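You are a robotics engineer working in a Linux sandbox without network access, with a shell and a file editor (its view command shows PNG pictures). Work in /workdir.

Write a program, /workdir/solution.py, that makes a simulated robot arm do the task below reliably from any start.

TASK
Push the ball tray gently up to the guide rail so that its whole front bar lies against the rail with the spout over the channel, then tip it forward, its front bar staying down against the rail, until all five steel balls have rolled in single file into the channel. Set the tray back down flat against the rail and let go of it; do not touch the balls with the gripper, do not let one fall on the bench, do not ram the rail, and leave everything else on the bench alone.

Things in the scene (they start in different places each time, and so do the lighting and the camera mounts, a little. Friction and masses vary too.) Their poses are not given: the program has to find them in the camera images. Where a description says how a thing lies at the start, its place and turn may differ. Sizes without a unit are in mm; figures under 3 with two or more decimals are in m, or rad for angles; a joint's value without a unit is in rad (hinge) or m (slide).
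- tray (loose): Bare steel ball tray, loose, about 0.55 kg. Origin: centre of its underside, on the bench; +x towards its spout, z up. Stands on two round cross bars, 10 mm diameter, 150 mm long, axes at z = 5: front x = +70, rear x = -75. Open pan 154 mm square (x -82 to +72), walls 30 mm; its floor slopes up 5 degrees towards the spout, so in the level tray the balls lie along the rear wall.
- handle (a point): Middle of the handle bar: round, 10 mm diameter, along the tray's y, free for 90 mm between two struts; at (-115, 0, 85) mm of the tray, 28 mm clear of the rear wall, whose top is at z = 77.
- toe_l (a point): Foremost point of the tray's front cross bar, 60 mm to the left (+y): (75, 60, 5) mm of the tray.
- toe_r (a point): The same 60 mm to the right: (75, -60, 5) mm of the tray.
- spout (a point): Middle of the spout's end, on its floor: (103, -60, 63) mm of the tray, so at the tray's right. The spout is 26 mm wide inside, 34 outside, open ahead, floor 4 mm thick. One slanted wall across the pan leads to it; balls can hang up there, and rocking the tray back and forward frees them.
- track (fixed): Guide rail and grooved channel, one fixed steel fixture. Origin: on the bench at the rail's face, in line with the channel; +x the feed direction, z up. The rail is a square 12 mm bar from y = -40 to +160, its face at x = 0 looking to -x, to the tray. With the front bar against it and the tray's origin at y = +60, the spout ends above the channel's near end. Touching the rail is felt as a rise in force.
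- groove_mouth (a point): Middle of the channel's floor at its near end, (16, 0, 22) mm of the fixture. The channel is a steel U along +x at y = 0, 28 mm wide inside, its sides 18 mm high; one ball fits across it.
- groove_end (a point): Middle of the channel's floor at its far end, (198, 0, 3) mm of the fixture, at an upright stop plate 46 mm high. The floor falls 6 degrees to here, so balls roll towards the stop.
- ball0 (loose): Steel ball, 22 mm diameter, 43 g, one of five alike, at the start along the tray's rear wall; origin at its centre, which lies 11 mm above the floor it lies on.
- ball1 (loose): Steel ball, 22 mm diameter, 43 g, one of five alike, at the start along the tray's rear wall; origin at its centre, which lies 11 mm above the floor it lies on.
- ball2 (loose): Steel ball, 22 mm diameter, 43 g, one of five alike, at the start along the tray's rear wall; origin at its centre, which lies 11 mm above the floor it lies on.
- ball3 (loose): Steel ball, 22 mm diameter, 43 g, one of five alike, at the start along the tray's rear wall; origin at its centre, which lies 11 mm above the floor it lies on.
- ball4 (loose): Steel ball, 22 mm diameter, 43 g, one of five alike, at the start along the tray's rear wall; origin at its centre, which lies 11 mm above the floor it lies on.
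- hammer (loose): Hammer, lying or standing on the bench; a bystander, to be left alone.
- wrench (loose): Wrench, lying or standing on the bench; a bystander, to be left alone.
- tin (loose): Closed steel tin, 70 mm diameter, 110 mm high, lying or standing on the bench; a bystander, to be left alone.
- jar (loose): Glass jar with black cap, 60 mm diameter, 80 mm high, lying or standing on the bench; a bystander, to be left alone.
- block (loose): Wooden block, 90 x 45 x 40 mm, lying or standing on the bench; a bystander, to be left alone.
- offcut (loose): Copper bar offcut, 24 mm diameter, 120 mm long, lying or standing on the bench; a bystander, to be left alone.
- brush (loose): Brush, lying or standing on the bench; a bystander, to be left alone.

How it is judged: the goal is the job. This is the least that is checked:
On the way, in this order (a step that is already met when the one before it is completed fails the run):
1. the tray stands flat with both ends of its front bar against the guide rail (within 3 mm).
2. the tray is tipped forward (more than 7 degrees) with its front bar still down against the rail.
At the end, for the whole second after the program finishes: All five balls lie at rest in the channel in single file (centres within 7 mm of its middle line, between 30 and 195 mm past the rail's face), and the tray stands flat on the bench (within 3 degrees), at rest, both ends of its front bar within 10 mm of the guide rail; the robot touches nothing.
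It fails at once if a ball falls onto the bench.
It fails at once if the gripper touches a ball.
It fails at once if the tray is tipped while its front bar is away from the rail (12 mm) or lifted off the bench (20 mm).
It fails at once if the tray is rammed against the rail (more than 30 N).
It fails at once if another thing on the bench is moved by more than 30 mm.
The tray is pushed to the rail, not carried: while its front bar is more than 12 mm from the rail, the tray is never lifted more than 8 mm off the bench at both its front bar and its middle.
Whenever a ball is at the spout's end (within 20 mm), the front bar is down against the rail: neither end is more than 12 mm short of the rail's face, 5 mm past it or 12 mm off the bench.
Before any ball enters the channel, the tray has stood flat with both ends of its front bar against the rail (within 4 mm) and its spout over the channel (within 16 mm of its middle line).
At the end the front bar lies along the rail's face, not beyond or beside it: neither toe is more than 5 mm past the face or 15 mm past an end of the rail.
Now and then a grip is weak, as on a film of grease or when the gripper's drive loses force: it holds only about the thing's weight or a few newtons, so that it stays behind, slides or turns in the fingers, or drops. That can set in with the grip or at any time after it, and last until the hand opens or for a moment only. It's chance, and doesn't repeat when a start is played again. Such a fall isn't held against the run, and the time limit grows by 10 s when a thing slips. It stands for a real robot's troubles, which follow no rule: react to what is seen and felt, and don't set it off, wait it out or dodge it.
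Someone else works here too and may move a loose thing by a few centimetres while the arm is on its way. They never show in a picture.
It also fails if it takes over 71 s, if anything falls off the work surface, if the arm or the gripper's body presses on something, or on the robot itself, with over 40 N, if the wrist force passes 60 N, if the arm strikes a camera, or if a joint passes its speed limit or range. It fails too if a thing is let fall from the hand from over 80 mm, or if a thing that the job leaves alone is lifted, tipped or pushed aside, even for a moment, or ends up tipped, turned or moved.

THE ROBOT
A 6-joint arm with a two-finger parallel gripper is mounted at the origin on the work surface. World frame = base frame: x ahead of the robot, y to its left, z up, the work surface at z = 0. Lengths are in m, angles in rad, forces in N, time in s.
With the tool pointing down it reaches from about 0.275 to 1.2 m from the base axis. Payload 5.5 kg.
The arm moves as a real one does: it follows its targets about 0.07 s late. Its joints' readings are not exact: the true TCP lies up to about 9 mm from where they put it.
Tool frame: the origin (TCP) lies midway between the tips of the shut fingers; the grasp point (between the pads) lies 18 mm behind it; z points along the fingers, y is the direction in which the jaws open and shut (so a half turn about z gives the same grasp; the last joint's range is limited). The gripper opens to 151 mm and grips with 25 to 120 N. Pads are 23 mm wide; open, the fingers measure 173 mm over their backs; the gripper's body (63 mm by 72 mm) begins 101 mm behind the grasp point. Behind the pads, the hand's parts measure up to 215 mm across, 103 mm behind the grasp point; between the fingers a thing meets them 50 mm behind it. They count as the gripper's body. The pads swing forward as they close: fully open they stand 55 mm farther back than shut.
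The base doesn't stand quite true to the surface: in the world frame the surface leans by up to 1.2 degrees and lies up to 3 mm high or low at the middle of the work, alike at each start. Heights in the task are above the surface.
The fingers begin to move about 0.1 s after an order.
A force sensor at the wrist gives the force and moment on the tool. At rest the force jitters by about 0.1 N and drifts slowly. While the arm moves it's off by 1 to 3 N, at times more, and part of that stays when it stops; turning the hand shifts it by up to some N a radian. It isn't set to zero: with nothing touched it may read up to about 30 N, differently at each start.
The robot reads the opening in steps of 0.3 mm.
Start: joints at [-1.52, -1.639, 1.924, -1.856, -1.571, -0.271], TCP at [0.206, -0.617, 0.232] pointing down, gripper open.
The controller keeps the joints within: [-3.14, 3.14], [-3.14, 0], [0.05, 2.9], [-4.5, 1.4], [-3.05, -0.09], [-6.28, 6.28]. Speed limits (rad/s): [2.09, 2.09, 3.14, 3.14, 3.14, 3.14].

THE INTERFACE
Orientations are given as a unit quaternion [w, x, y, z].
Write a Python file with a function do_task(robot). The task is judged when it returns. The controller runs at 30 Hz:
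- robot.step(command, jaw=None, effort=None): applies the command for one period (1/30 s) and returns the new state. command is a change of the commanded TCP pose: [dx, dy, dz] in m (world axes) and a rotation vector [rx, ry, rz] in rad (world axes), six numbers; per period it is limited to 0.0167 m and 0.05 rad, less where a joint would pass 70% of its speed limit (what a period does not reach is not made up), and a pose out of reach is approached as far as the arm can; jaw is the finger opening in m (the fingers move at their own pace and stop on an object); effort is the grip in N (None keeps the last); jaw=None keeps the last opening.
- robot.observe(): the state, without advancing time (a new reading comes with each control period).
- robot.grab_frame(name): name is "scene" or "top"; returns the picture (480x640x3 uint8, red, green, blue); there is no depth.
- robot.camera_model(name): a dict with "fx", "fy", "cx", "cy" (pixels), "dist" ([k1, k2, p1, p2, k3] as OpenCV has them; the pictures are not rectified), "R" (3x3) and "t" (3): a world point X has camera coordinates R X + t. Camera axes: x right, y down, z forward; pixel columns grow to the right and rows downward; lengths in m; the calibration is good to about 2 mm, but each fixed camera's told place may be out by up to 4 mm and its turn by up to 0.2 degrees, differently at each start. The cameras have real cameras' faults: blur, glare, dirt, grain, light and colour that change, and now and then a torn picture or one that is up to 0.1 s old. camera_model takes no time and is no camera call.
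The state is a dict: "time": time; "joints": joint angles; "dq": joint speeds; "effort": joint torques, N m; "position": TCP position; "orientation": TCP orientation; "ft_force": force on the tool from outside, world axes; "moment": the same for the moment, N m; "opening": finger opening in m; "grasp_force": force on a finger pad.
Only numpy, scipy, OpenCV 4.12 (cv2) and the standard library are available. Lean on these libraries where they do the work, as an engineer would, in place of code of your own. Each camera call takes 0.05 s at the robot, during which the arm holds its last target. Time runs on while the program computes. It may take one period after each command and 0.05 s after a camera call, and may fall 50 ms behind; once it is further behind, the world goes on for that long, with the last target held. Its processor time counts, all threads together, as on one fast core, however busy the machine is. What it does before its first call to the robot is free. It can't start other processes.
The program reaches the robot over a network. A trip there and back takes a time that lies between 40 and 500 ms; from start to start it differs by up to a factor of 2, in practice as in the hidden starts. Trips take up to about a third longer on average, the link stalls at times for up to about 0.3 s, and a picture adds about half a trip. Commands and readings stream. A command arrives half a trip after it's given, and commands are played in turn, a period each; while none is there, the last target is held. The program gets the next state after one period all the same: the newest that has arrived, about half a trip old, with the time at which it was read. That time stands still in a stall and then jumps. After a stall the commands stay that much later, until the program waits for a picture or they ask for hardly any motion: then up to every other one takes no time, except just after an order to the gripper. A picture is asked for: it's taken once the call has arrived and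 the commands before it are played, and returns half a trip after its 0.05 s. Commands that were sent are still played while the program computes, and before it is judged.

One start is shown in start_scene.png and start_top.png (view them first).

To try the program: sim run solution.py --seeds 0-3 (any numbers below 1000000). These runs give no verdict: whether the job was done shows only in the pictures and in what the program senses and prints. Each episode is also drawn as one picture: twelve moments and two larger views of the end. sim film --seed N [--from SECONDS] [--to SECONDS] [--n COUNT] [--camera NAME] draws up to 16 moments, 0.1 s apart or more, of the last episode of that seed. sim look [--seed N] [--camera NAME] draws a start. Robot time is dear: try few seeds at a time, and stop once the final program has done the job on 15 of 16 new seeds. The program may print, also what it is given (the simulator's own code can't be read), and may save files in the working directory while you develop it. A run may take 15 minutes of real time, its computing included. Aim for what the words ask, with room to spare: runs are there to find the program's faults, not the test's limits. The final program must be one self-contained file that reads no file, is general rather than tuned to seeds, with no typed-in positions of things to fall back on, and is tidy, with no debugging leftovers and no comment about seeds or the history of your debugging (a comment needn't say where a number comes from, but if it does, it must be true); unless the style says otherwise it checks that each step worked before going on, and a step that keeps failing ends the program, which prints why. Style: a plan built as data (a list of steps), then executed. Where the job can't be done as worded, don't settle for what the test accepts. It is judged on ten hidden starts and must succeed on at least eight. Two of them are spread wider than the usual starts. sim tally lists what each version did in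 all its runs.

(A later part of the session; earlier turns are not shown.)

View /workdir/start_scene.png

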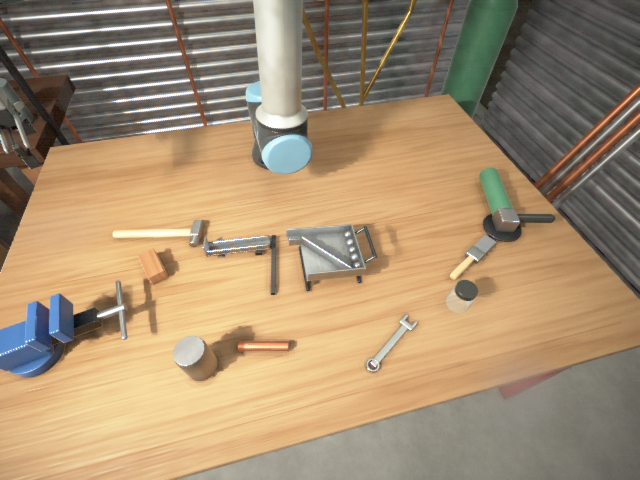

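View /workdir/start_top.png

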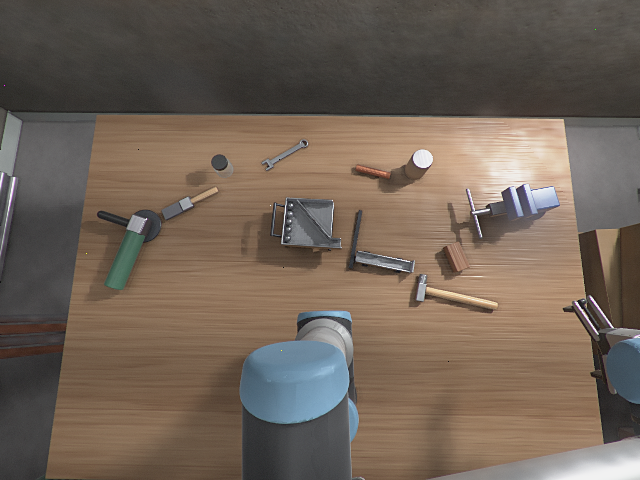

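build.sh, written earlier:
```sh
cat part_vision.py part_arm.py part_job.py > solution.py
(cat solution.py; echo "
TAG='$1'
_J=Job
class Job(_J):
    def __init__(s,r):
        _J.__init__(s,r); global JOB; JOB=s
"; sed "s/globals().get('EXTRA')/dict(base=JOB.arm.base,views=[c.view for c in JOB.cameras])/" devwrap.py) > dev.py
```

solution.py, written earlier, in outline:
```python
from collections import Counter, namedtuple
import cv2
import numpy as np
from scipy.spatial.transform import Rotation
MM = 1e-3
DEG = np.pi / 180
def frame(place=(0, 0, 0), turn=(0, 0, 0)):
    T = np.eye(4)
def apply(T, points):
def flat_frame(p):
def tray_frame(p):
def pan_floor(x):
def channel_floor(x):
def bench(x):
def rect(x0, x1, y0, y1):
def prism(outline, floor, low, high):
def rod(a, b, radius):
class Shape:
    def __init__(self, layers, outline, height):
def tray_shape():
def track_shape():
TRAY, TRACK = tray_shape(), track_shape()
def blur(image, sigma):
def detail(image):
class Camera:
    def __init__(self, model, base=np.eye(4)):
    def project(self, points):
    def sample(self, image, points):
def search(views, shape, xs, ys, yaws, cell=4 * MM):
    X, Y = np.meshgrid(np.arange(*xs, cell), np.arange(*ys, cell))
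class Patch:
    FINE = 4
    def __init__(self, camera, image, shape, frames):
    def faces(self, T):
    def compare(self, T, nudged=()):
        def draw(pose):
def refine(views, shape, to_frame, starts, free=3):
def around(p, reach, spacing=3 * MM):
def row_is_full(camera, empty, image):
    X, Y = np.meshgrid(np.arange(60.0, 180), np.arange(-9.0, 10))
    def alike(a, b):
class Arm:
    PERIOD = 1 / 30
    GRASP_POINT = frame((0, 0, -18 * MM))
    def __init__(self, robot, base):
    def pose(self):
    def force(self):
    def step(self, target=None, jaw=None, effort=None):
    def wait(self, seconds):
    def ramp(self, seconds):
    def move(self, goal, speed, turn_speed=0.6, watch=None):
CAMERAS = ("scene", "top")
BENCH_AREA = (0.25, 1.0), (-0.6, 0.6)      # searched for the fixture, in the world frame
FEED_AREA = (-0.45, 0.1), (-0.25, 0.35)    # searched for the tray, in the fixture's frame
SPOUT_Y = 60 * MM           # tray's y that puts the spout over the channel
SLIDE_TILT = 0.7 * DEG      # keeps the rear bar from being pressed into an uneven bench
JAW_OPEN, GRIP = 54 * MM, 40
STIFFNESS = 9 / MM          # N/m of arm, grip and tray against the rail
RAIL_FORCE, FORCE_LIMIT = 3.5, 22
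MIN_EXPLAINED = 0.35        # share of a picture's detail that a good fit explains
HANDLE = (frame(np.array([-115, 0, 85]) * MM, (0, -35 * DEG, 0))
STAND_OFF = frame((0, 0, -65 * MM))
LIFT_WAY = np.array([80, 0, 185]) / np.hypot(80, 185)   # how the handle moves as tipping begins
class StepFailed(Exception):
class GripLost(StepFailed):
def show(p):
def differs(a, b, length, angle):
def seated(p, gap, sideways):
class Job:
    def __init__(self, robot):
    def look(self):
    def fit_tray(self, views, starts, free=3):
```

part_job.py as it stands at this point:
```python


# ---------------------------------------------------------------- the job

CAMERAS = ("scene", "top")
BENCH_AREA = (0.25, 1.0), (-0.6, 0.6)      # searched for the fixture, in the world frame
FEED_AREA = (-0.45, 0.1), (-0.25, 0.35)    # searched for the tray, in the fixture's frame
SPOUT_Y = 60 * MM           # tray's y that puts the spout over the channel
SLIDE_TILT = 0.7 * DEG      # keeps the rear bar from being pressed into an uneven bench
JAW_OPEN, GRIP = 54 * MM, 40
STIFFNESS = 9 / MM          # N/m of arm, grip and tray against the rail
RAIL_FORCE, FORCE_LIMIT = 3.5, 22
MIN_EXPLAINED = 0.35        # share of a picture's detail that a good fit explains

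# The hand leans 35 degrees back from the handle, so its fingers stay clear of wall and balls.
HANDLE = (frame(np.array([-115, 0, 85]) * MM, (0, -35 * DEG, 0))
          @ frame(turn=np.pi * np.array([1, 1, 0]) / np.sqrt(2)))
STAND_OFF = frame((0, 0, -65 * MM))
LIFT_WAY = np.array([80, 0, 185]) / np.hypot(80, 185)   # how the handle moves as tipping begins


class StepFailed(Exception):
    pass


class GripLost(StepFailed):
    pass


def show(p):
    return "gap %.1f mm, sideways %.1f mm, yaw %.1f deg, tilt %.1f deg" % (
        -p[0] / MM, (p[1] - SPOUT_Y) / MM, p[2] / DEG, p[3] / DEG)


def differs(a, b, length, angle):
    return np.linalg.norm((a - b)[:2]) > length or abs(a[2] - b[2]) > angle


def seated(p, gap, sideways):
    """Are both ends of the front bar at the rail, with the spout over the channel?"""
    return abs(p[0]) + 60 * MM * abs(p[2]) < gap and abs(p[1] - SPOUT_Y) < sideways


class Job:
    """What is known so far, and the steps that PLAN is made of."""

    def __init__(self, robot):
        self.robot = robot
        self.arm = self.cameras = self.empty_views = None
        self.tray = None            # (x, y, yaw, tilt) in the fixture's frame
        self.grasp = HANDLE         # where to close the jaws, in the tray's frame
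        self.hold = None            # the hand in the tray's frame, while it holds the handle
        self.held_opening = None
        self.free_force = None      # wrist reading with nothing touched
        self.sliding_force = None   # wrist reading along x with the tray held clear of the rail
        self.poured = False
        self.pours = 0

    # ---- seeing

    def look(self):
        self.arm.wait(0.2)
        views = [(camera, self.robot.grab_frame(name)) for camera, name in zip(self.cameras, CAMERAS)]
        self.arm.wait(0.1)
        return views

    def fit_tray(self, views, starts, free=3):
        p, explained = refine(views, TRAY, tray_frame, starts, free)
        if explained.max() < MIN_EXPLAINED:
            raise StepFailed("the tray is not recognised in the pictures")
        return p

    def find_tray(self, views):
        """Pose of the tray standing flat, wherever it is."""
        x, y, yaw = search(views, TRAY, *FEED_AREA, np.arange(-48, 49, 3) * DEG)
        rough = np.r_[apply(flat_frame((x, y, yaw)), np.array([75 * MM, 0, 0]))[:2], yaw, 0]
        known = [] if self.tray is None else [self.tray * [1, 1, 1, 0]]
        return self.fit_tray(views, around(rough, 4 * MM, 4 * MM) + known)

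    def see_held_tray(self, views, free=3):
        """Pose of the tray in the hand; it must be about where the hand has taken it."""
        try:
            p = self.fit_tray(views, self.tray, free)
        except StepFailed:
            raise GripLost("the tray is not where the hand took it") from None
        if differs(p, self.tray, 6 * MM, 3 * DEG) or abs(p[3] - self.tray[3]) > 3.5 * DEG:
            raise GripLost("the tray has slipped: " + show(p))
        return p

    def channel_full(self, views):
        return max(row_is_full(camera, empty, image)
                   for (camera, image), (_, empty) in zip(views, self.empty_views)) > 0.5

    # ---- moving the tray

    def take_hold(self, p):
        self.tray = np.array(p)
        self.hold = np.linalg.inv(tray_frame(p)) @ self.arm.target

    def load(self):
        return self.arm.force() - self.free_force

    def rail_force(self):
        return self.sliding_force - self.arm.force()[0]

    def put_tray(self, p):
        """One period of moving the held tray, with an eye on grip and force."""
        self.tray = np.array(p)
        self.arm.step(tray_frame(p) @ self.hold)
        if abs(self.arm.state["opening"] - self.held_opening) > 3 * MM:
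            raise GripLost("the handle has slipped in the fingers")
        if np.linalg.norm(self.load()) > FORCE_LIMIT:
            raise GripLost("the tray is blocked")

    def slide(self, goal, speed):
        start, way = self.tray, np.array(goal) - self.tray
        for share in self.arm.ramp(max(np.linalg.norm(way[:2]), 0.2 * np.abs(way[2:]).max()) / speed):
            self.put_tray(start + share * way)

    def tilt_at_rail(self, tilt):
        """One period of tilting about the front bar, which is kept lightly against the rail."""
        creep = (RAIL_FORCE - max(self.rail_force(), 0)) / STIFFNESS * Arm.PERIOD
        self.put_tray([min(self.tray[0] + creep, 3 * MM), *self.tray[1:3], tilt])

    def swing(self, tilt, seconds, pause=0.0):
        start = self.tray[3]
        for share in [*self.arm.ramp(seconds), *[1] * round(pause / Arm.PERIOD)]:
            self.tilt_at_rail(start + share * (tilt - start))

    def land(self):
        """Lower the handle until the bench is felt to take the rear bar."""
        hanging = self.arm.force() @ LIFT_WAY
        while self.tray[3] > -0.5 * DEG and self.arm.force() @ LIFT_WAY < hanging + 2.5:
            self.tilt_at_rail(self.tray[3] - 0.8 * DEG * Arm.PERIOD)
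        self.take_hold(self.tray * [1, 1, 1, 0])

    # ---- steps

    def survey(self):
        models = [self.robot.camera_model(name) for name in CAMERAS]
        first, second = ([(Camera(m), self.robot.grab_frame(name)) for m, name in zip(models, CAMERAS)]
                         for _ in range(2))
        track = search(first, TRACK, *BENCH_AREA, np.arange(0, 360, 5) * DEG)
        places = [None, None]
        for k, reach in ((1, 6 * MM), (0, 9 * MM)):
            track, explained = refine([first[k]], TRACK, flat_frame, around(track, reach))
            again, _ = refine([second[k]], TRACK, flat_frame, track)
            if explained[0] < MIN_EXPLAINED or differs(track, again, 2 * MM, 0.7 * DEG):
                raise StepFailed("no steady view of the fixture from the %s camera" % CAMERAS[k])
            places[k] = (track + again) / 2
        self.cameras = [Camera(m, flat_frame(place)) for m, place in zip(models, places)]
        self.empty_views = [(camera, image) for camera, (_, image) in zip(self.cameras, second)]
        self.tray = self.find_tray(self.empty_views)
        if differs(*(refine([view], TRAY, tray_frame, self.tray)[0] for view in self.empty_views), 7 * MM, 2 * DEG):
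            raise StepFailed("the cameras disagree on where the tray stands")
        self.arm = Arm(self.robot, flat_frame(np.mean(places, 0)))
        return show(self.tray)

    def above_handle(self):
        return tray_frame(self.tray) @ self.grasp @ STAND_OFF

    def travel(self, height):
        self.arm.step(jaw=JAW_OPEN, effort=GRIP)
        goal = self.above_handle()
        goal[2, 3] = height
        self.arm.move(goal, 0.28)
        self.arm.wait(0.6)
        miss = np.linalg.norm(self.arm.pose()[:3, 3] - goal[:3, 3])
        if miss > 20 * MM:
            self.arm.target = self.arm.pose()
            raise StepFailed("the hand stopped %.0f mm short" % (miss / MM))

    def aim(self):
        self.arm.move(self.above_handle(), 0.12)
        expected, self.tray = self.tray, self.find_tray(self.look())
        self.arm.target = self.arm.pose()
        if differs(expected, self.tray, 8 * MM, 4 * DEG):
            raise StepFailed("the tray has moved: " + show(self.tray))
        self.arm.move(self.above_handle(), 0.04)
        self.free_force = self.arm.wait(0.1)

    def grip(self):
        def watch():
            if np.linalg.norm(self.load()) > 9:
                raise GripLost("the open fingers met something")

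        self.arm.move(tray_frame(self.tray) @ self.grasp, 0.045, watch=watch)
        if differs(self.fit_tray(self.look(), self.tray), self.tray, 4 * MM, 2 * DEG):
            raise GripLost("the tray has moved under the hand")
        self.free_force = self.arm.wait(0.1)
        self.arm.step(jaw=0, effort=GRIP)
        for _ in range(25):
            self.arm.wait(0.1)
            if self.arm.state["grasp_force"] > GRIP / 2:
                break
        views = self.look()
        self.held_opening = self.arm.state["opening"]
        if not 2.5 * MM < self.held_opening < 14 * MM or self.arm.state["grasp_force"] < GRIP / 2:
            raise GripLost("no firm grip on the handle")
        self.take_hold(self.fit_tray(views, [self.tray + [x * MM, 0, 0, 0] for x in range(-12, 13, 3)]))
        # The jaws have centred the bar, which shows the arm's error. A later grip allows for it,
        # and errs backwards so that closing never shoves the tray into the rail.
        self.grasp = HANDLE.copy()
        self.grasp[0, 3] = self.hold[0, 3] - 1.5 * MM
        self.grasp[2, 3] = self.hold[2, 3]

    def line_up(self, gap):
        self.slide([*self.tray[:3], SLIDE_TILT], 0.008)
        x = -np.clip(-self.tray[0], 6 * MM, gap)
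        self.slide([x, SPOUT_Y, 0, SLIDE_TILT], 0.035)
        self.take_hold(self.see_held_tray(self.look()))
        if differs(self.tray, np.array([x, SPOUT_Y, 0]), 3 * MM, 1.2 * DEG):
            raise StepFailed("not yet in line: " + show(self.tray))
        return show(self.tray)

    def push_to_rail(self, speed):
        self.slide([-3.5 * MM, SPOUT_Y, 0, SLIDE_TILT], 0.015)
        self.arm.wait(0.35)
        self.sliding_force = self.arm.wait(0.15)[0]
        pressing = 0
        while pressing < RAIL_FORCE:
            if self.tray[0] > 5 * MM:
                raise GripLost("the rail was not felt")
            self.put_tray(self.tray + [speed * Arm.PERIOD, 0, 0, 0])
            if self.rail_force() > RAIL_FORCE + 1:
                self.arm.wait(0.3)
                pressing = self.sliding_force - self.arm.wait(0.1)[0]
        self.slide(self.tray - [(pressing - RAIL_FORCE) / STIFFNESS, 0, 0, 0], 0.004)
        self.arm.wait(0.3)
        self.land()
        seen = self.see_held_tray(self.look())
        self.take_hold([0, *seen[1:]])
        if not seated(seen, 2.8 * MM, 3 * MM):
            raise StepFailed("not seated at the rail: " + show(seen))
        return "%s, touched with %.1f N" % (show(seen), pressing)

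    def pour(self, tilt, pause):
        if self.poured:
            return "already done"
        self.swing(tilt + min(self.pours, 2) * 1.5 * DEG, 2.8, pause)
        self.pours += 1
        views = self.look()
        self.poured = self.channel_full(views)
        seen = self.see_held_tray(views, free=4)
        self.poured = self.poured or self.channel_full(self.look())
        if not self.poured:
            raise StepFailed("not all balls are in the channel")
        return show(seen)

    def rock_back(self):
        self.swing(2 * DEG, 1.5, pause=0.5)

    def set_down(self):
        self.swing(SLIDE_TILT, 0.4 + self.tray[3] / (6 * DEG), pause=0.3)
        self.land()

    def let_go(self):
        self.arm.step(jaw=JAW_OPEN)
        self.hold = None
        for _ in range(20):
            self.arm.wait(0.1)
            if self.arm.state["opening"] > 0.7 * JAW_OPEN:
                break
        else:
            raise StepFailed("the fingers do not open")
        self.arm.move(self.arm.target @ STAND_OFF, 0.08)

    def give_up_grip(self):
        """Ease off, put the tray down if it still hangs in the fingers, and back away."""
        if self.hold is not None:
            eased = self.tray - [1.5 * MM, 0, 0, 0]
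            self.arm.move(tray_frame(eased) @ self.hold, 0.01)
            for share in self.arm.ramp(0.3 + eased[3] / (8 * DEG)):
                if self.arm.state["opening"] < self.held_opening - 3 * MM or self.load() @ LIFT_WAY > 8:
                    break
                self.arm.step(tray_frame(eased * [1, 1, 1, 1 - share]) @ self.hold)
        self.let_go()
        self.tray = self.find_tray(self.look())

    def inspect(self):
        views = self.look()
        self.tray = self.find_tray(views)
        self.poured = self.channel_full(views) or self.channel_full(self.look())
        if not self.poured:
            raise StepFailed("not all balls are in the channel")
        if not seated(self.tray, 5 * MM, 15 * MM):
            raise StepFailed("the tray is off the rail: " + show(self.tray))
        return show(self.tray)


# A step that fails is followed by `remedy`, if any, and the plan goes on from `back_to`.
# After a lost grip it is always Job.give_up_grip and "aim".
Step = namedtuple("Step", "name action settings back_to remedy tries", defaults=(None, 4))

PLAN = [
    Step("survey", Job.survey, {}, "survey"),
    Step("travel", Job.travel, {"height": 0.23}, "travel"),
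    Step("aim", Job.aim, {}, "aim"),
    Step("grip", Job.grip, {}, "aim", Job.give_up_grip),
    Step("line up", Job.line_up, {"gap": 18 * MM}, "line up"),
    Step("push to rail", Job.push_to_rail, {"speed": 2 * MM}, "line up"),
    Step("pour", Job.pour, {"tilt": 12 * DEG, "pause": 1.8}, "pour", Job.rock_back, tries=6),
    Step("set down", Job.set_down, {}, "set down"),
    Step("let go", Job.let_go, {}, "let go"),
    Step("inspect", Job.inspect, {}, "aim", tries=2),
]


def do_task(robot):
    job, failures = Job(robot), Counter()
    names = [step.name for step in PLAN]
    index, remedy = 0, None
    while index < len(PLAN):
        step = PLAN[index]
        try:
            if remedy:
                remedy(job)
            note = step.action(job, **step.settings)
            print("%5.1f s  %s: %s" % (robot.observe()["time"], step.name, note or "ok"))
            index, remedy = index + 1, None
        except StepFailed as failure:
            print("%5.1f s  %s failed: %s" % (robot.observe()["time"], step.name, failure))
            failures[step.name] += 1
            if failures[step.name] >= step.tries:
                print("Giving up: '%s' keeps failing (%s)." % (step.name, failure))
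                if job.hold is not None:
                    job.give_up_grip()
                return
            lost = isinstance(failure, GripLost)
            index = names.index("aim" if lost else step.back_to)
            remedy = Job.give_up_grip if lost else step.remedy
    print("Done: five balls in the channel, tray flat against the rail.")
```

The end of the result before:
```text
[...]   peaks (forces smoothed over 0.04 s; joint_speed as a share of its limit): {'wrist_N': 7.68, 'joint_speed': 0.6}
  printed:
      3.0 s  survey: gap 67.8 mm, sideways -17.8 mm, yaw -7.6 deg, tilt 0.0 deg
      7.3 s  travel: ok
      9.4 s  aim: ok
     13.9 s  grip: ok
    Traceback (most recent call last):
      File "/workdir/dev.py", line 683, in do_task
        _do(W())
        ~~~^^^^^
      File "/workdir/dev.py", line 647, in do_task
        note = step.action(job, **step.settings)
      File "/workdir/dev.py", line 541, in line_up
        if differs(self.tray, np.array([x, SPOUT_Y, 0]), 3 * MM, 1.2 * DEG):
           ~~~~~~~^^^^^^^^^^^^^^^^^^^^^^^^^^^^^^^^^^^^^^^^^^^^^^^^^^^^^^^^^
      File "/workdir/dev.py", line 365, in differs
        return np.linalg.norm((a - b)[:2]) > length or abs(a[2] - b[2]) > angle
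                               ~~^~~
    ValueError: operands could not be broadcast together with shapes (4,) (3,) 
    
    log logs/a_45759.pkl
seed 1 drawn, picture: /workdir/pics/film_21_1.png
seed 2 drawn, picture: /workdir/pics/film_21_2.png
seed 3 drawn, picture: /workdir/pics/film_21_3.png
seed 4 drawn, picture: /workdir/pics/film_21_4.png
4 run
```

```bash
cd /workdir; sed -i 's/np.linalg.norm((a - b)\[:2\])/np.linalg.norm(a[:2] - b[:2])/' part_job.py; python3 -c "import matplotlib" ; cat > plot.py <<'E'
import sys,pickle,numpy as np,cv2
rows=[]
for f in sys.argv[1:]:
    L=pickle.load(open(f,'rb')); R=L['extra']['base'][:3,:3]
    S=[s for _,_,s in L['steps']]; t=np.array([s['time'] for s in S]); F=np.array([s['ft_force'] for s in S])@R
    i=np.argmax([j==0 for _,j,_ in L['steps']]); F-=F[i-3:i].mean(0)
    im=np.full((260,1800,3),255,np.uint8); X=lambda t:t*1800/max(45,S[-1]['time'])
    for v in range(-20,21,5): cv2.line(im,(0,130-6*v),(1800,130-6*v),(220,)*3); cv2.putText(im,str(v),(0,130-6*v),0,.35,(0,0,0))
    for v in range(0,80,2): cv2.putText(im,str(v),(int(X(v)),255),0,.35,(0,0,0))
    for y,c in((F[:,0],(0,0,255)),(F[:,1],(0,160,0)),(F[:,2],(255,0,0)),(np.array([s['opening']*1e3 for s in S]),(0,0,0)),(np.array([s['grasp_force']/2.5 for s in S]),(200,0,200))):
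        cv2.polylines(im,[np.c_[X(t),130-6*y].astype(np.int32)],False,c,1,cv2.LINE_AA)
    cv2.putText(im,f,(40,15),0,.5,(0,0,0)); rows.append(im)
cv2.imwrite('p.png',np.vstack(rows))
E
python3 plot.py logs/a_*
```

View /workdir/p.png

```text
Traceback (most recent call last):
  File "<string>", line 1, in <module>
    import matplotlib
ModuleNotFoundError: No module named 'matplotlib'
```

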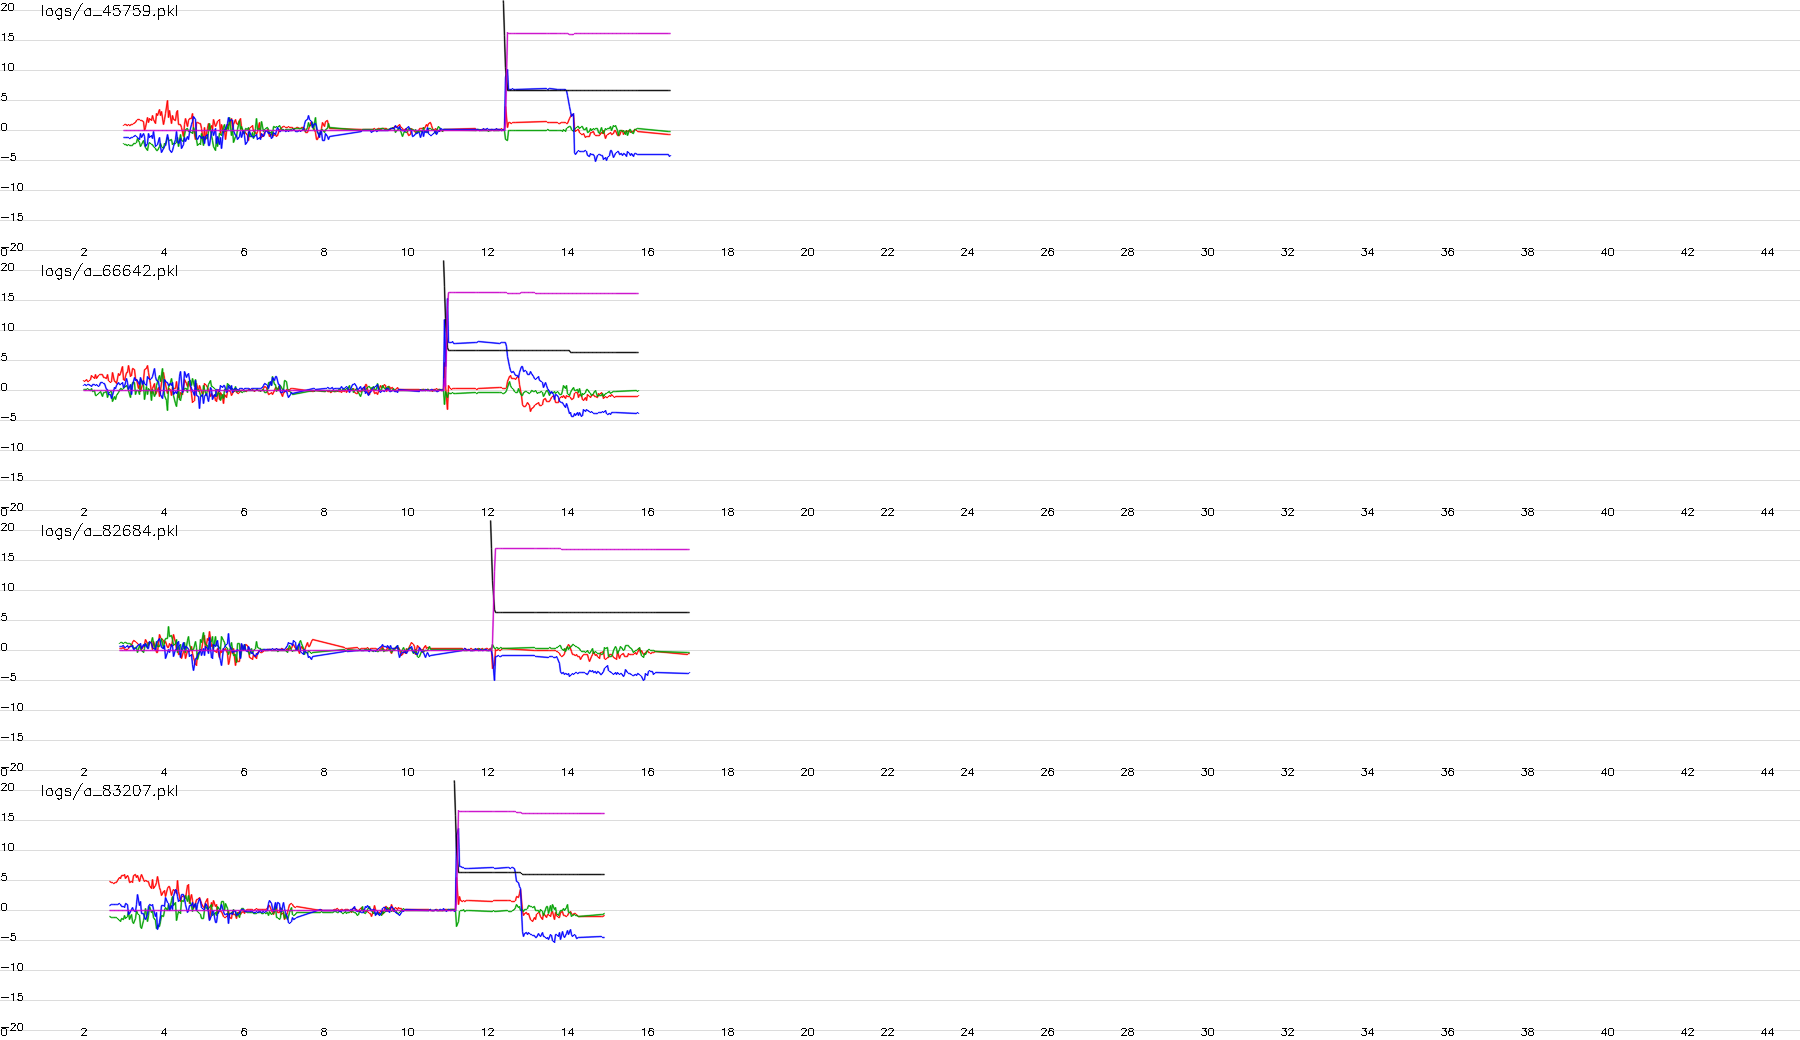

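```bash
cd /workdir; python3 - <<'E'
s=open('part_job.py').read()
s=s.replace('''        self.arm.step(jaw=0, effort=GRIP)
        for _ in range(25):
            self.arm.wait(0.1)
            if self.arm.state["grasp_force"] > GRIP / 2:
                break
''','''        for opening in np.linspace(0.7 * JAW_OPEN, 0, 20):
            self.arm.step(jaw=opening, effort=GRIP)
        for _ in range(20):
            self.arm.wait(0.1)
            if self.arm.state["grasp_force"] > GRIP / 2:
                break
        for _ in range(40):     # closing may have pressed the tray onto the bench
            if self.load() @ LIFT_WAY < 1:
                break
            self.arm.step(frame(0.1 * MM * LIFT_WAY) @ self.arm.target)
''')
open('part_job.py','w').write(s)
E
rm logs/a_*; sh build.sh b; sim run dev.py --seeds 1-4; python3 plot.py logs/b_*
```

View /workdir/p.png

```text
seed 1: ran (34.53 s, 2.33 s of it while the program computed)
  peaks (forces smoothed over 0.04 s; joint_speed as a share of its limit): {'wrist_N': 10.59, 'joint_speed': 0.55}
  printed:
      2.4 s  survey: gap 63.5 mm, sideways 5.7 mm, yaw -5.0 deg, tilt 0.0 deg
      6.2 s  travel: ok
      8.1 s  aim: ok
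     12.9 s  grip: ok
     15.5 s  line up: gap 16.3 mm, sideways -0.1 mm, yaw -0.2 deg, tilt 0.7 deg
     21.4 s  push to rail: gap -0.8 mm, sideways 0.3 mm, yaw -0.1 deg, tilt 0.0 deg, touched with 8.6 N
     27.1 s  pour: gap -0.8 mm, sideways 2.3 mm, yaw 0.3 deg, tilt 11.7 deg
     30.7 s  set down: ok
     32.0 s  let go: ok
     33.2 s  inspect: gap -0.9 mm, sideways 1.3 mm, yaw 0.2 deg, tilt 0.0 deg
    Done: five balls in the channel, tray flat against the rail.
    log logs/b_83207.pkl
seed 2: ran (37.12 s, 2.99 s of it while the program computed)
  peaks (forces smoothed over 0.04 s; joint_speed as a share of its limit): {'wrist_N': 10.56, 'joint_speed': 0.69}
  printed:
      2.8 s  survey: gap 97.4 mm, sideways -20.4 mm, yaw -2.7 deg, tilt 0.0 deg
      7.1 s  travel: ok
      9.1 s  aim: ok
     14.2 s  grip: ok
     17.8 s  line up: gap 17.1 mm, sideways -0.4 mm, yaw -0.3 deg, tilt 0.7 deg
     23.9 s  push to rail: gap 0.9 mm, sideways 0.5 mm, yaw 0.1 deg, tilt 0.0 deg, touched with 7.8 N
     29.6 s  pour: gap 1.2 mm, sideways -0.1 mm, yaw -0.3 deg, tilt 12.7 deg
     33.4 s  set down: ok
     34.7 s  let go: ok
     35.7 s  inspect: gap 0.9 mm, sideways 0.6 mm, yaw -0.0 deg, tilt 0.0 deg
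    Done: five balls in the channel, tray flat against the rail.
    log logs/b_66642.pkl
seed 3: ran (39.48 s, 2.7 s of it while the program computed)
  peaks (forces smoothed over 0.04 s; joint_speed as a share of its limit): {'wrist_N': 13.12, 'joint_speed': 0.59}
  printed:
      3.2 s  survey: gap 95.2 mm, sideways -15.2 mm, yaw -7.8 deg, tilt 0.0 deg
      7.2 s  travel: ok
      9.4 s  aim: ok
     14.4 s  grip: ok
     18.0 s  line up: gap 17.0 mm, sideways -1.3 mm, yaw -0.3 deg, tilt 0.7 deg
     25.5 s  push to rail: gap -0.8 mm, sideways 0.0 mm, yaw 0.0 deg, tilt 0.0 deg, touched with 10.7 N
     31.4 s  pour: gap -0.4 mm, sideways -0.1 mm, yaw 0.0 deg, tilt 12.6 deg
     35.3 s  set down: ok
     36.8 s  let go: ok
     38.1 s  inspect: gap -0.5 mm, sideways 0.5 mm, yaw -0.0 deg, tilt 0.0 deg
    Done: five balls in the channel, tray flat against the rail.
    log logs/b_82684.pkl
seed 4: ran (39.16 s, 2.76 s of it while the program computed)
  peaks (forces smoothed over 0.04 s; joint_speed as a share of its limit): {'wrist_N': 14.86, 'joint_speed': 0.6}
  printed:
      3.2 s  survey: gap 67.9 mm, sideways -17.8 mm, yaw -7.6 deg, tilt 0.0 deg
      7.4 s  travel: ok
      9.6 s  aim: ok
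     15.1 s  grip: ok
     18.0 s  line up: gap 17.9 mm, sideways -0.7 mm, yaw -0.2 deg, tilt 0.7 deg
     25.2 s  push to rail: gap 0.2 mm, sideways 0.9 mm, yaw 0.0 deg, tilt 0.0 deg, touched with 8.5 N
     31.1 s  pour: gap -1.4 mm, sideways -0.2 mm, yaw -0.2 deg, tilt 11.0 deg
     35.0 s  set down: ok
     36.4 s  let go: ok
     37.8 s  inspect: gap 0.6 mm, sideways 1.0 mm, yaw -0.2 deg, tilt 0.0 deg
    Done: five balls in the channel, tray flat against the rail.
    log logs/b_45759.pkl
seed 1 drawn, picture: /workdir/pics/film_25_1.png
seed 2 drawn, picture: /workdir/pics/film_25_2.png
seed 3 drawn, picture: /workdir/pics/film_25_3.png
seed 4 drawn, picture: /workdir/pics/film_25_4.png
4 run
```

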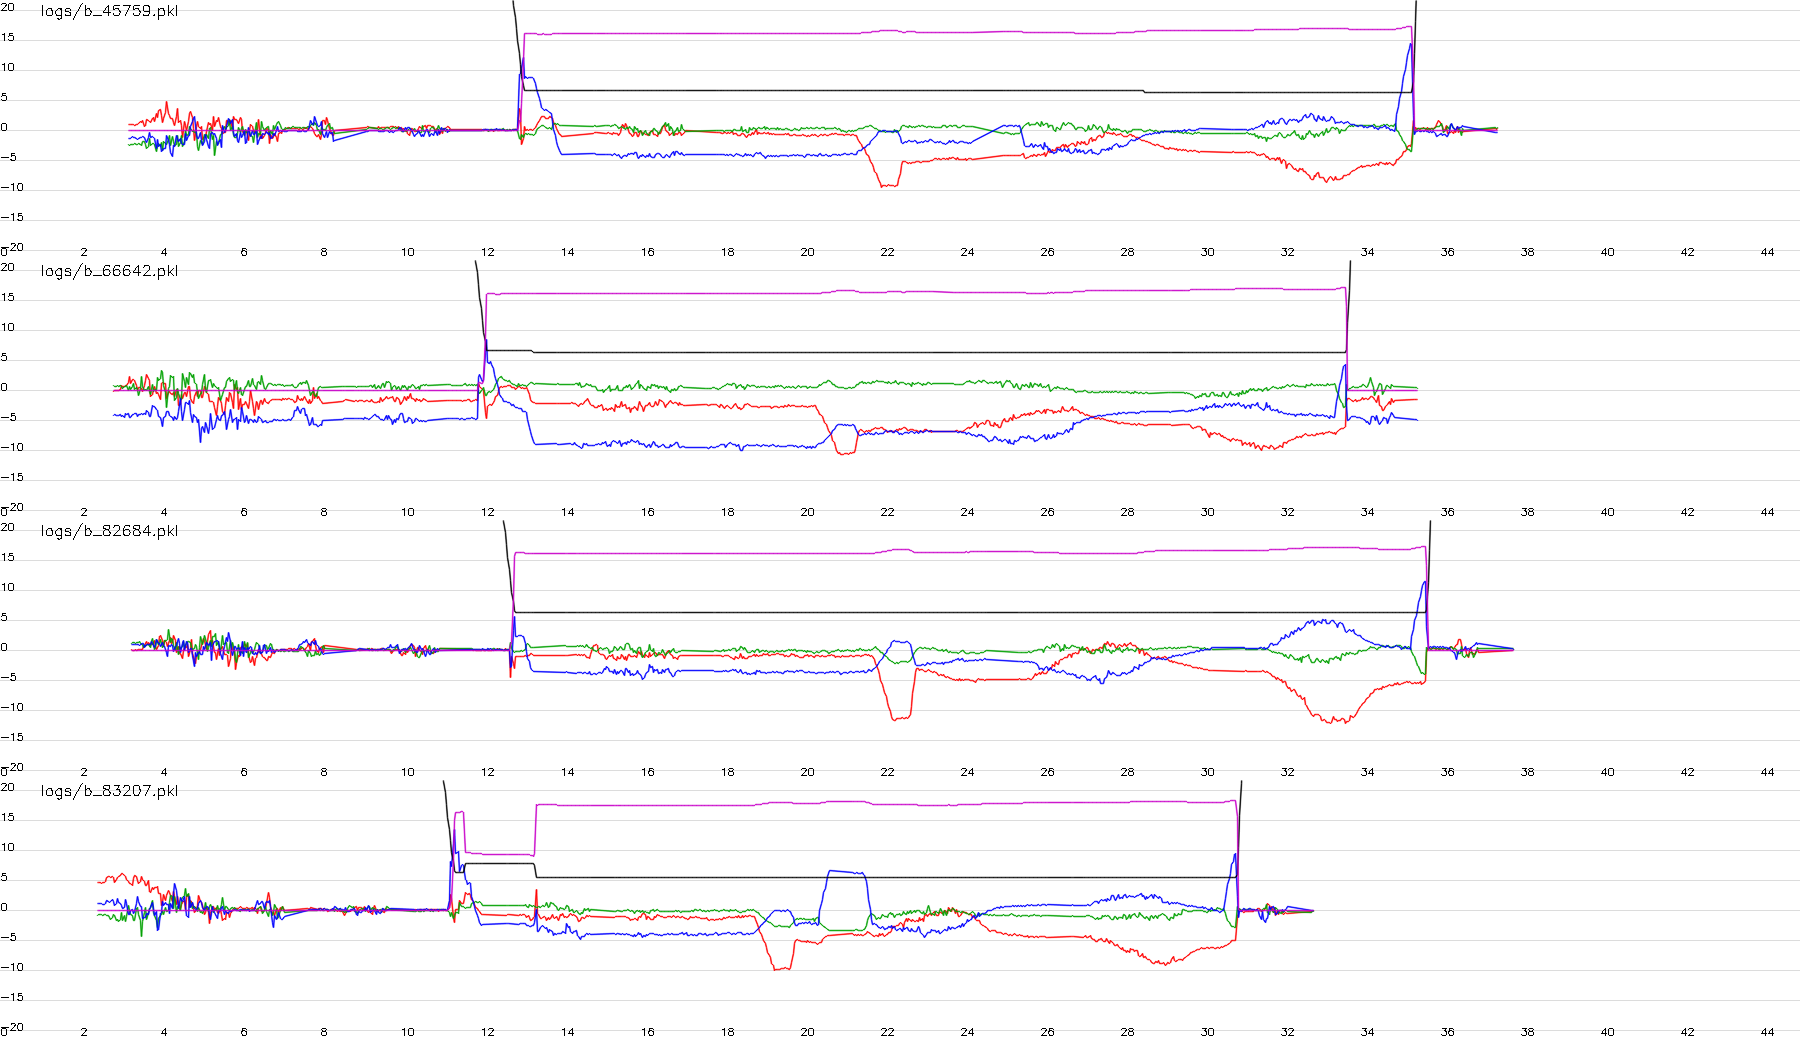

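```bash
cd /workdir; cat > balls.py <<'E'
import sys,pickle
from solution import *
import solution
rows=[]
for f in sys.argv[1:]:
    L=pickle.load(open(f,'rb')); r=[]; txt=f
    for k,n in enumerate(CAMERAS):
        c=Camera(L['models'][n]); c.view=L['extra']['views'][k]
        fr=[(s['time'],im) for m,s,im in L['frames'] if m==n]
        e=fr[1][1]
        sc=[row_is_full(c,e,im) for t,im in fr[2:]]
        c2=Camera(L['models'][n]); c2.view=c.view@frame((-.022,0,.0023))
        txt+=' | '+' '.join('%.2f'%v for v in sc)+' [4 balls: %.2f]'%row_is_full(c2,e,fr[-1][1])
        X,Y=np.meshgrid(np.arange(-175,215,.45),np.arange(145,-35,-.45))
        r.append(c.sample(fr[-1][1],np.dstack([X,Y,np.where(X>30,channel_floor(X)+15,60)])*MM)[...,::-1])
    print(txt); im=cv2.resize(np.hstack(r),None,fx=.55,fy=.55,interpolation=cv2.INTER_AREA); cv2.putText(im,f,(5,12),0,.45,(255,255,255)); rows.append(im)
if len(rows)%2: rows.append(rows[0]*0)
cv2.imwrite('z.png',np.vstack([np.hstack(rows[i:i+2]) for i in range(0,len(rows),2)]))
E
python3 balls.py logs/b_*
```

View /workdir/z.png

```text
logs/b_45759.pkl | -0.00 -0.00 -0.00 0.00 0.00 0.79 0.77 [4 balls: -0.16] | 0.01 -0.01 0.01 -0.01 -0.00 0.65 0.65 [4 balls: -0.32]
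logs/b_66642.pkl | -0.00 -0.00 -0.00 -0.00 -0.00 0.51 0.53 [4 balls: -0.27] | -0.02 -0.12 -0.04 -0.02 -0.01 0.42 0.34 [4 balls: -0.47]
logs/b_82684.pkl | -0.00 -0.00 -0.00 -0.00 0.00 0.59 0.58 [4 balls: -0.30] | -0.01 -0.00 -0.01 -0.03 -0.03 0.46 0.44 [4 balls: -0.75]
logs/b_83207.pkl | -0.00 0.00 0.00 0.00 0.00 0.79 0.79 [4 balls: 0.01] | 0.01 -0.00 0.01 0.01 -0.00 0.83 0.83 [4 balls: -0.06]
```

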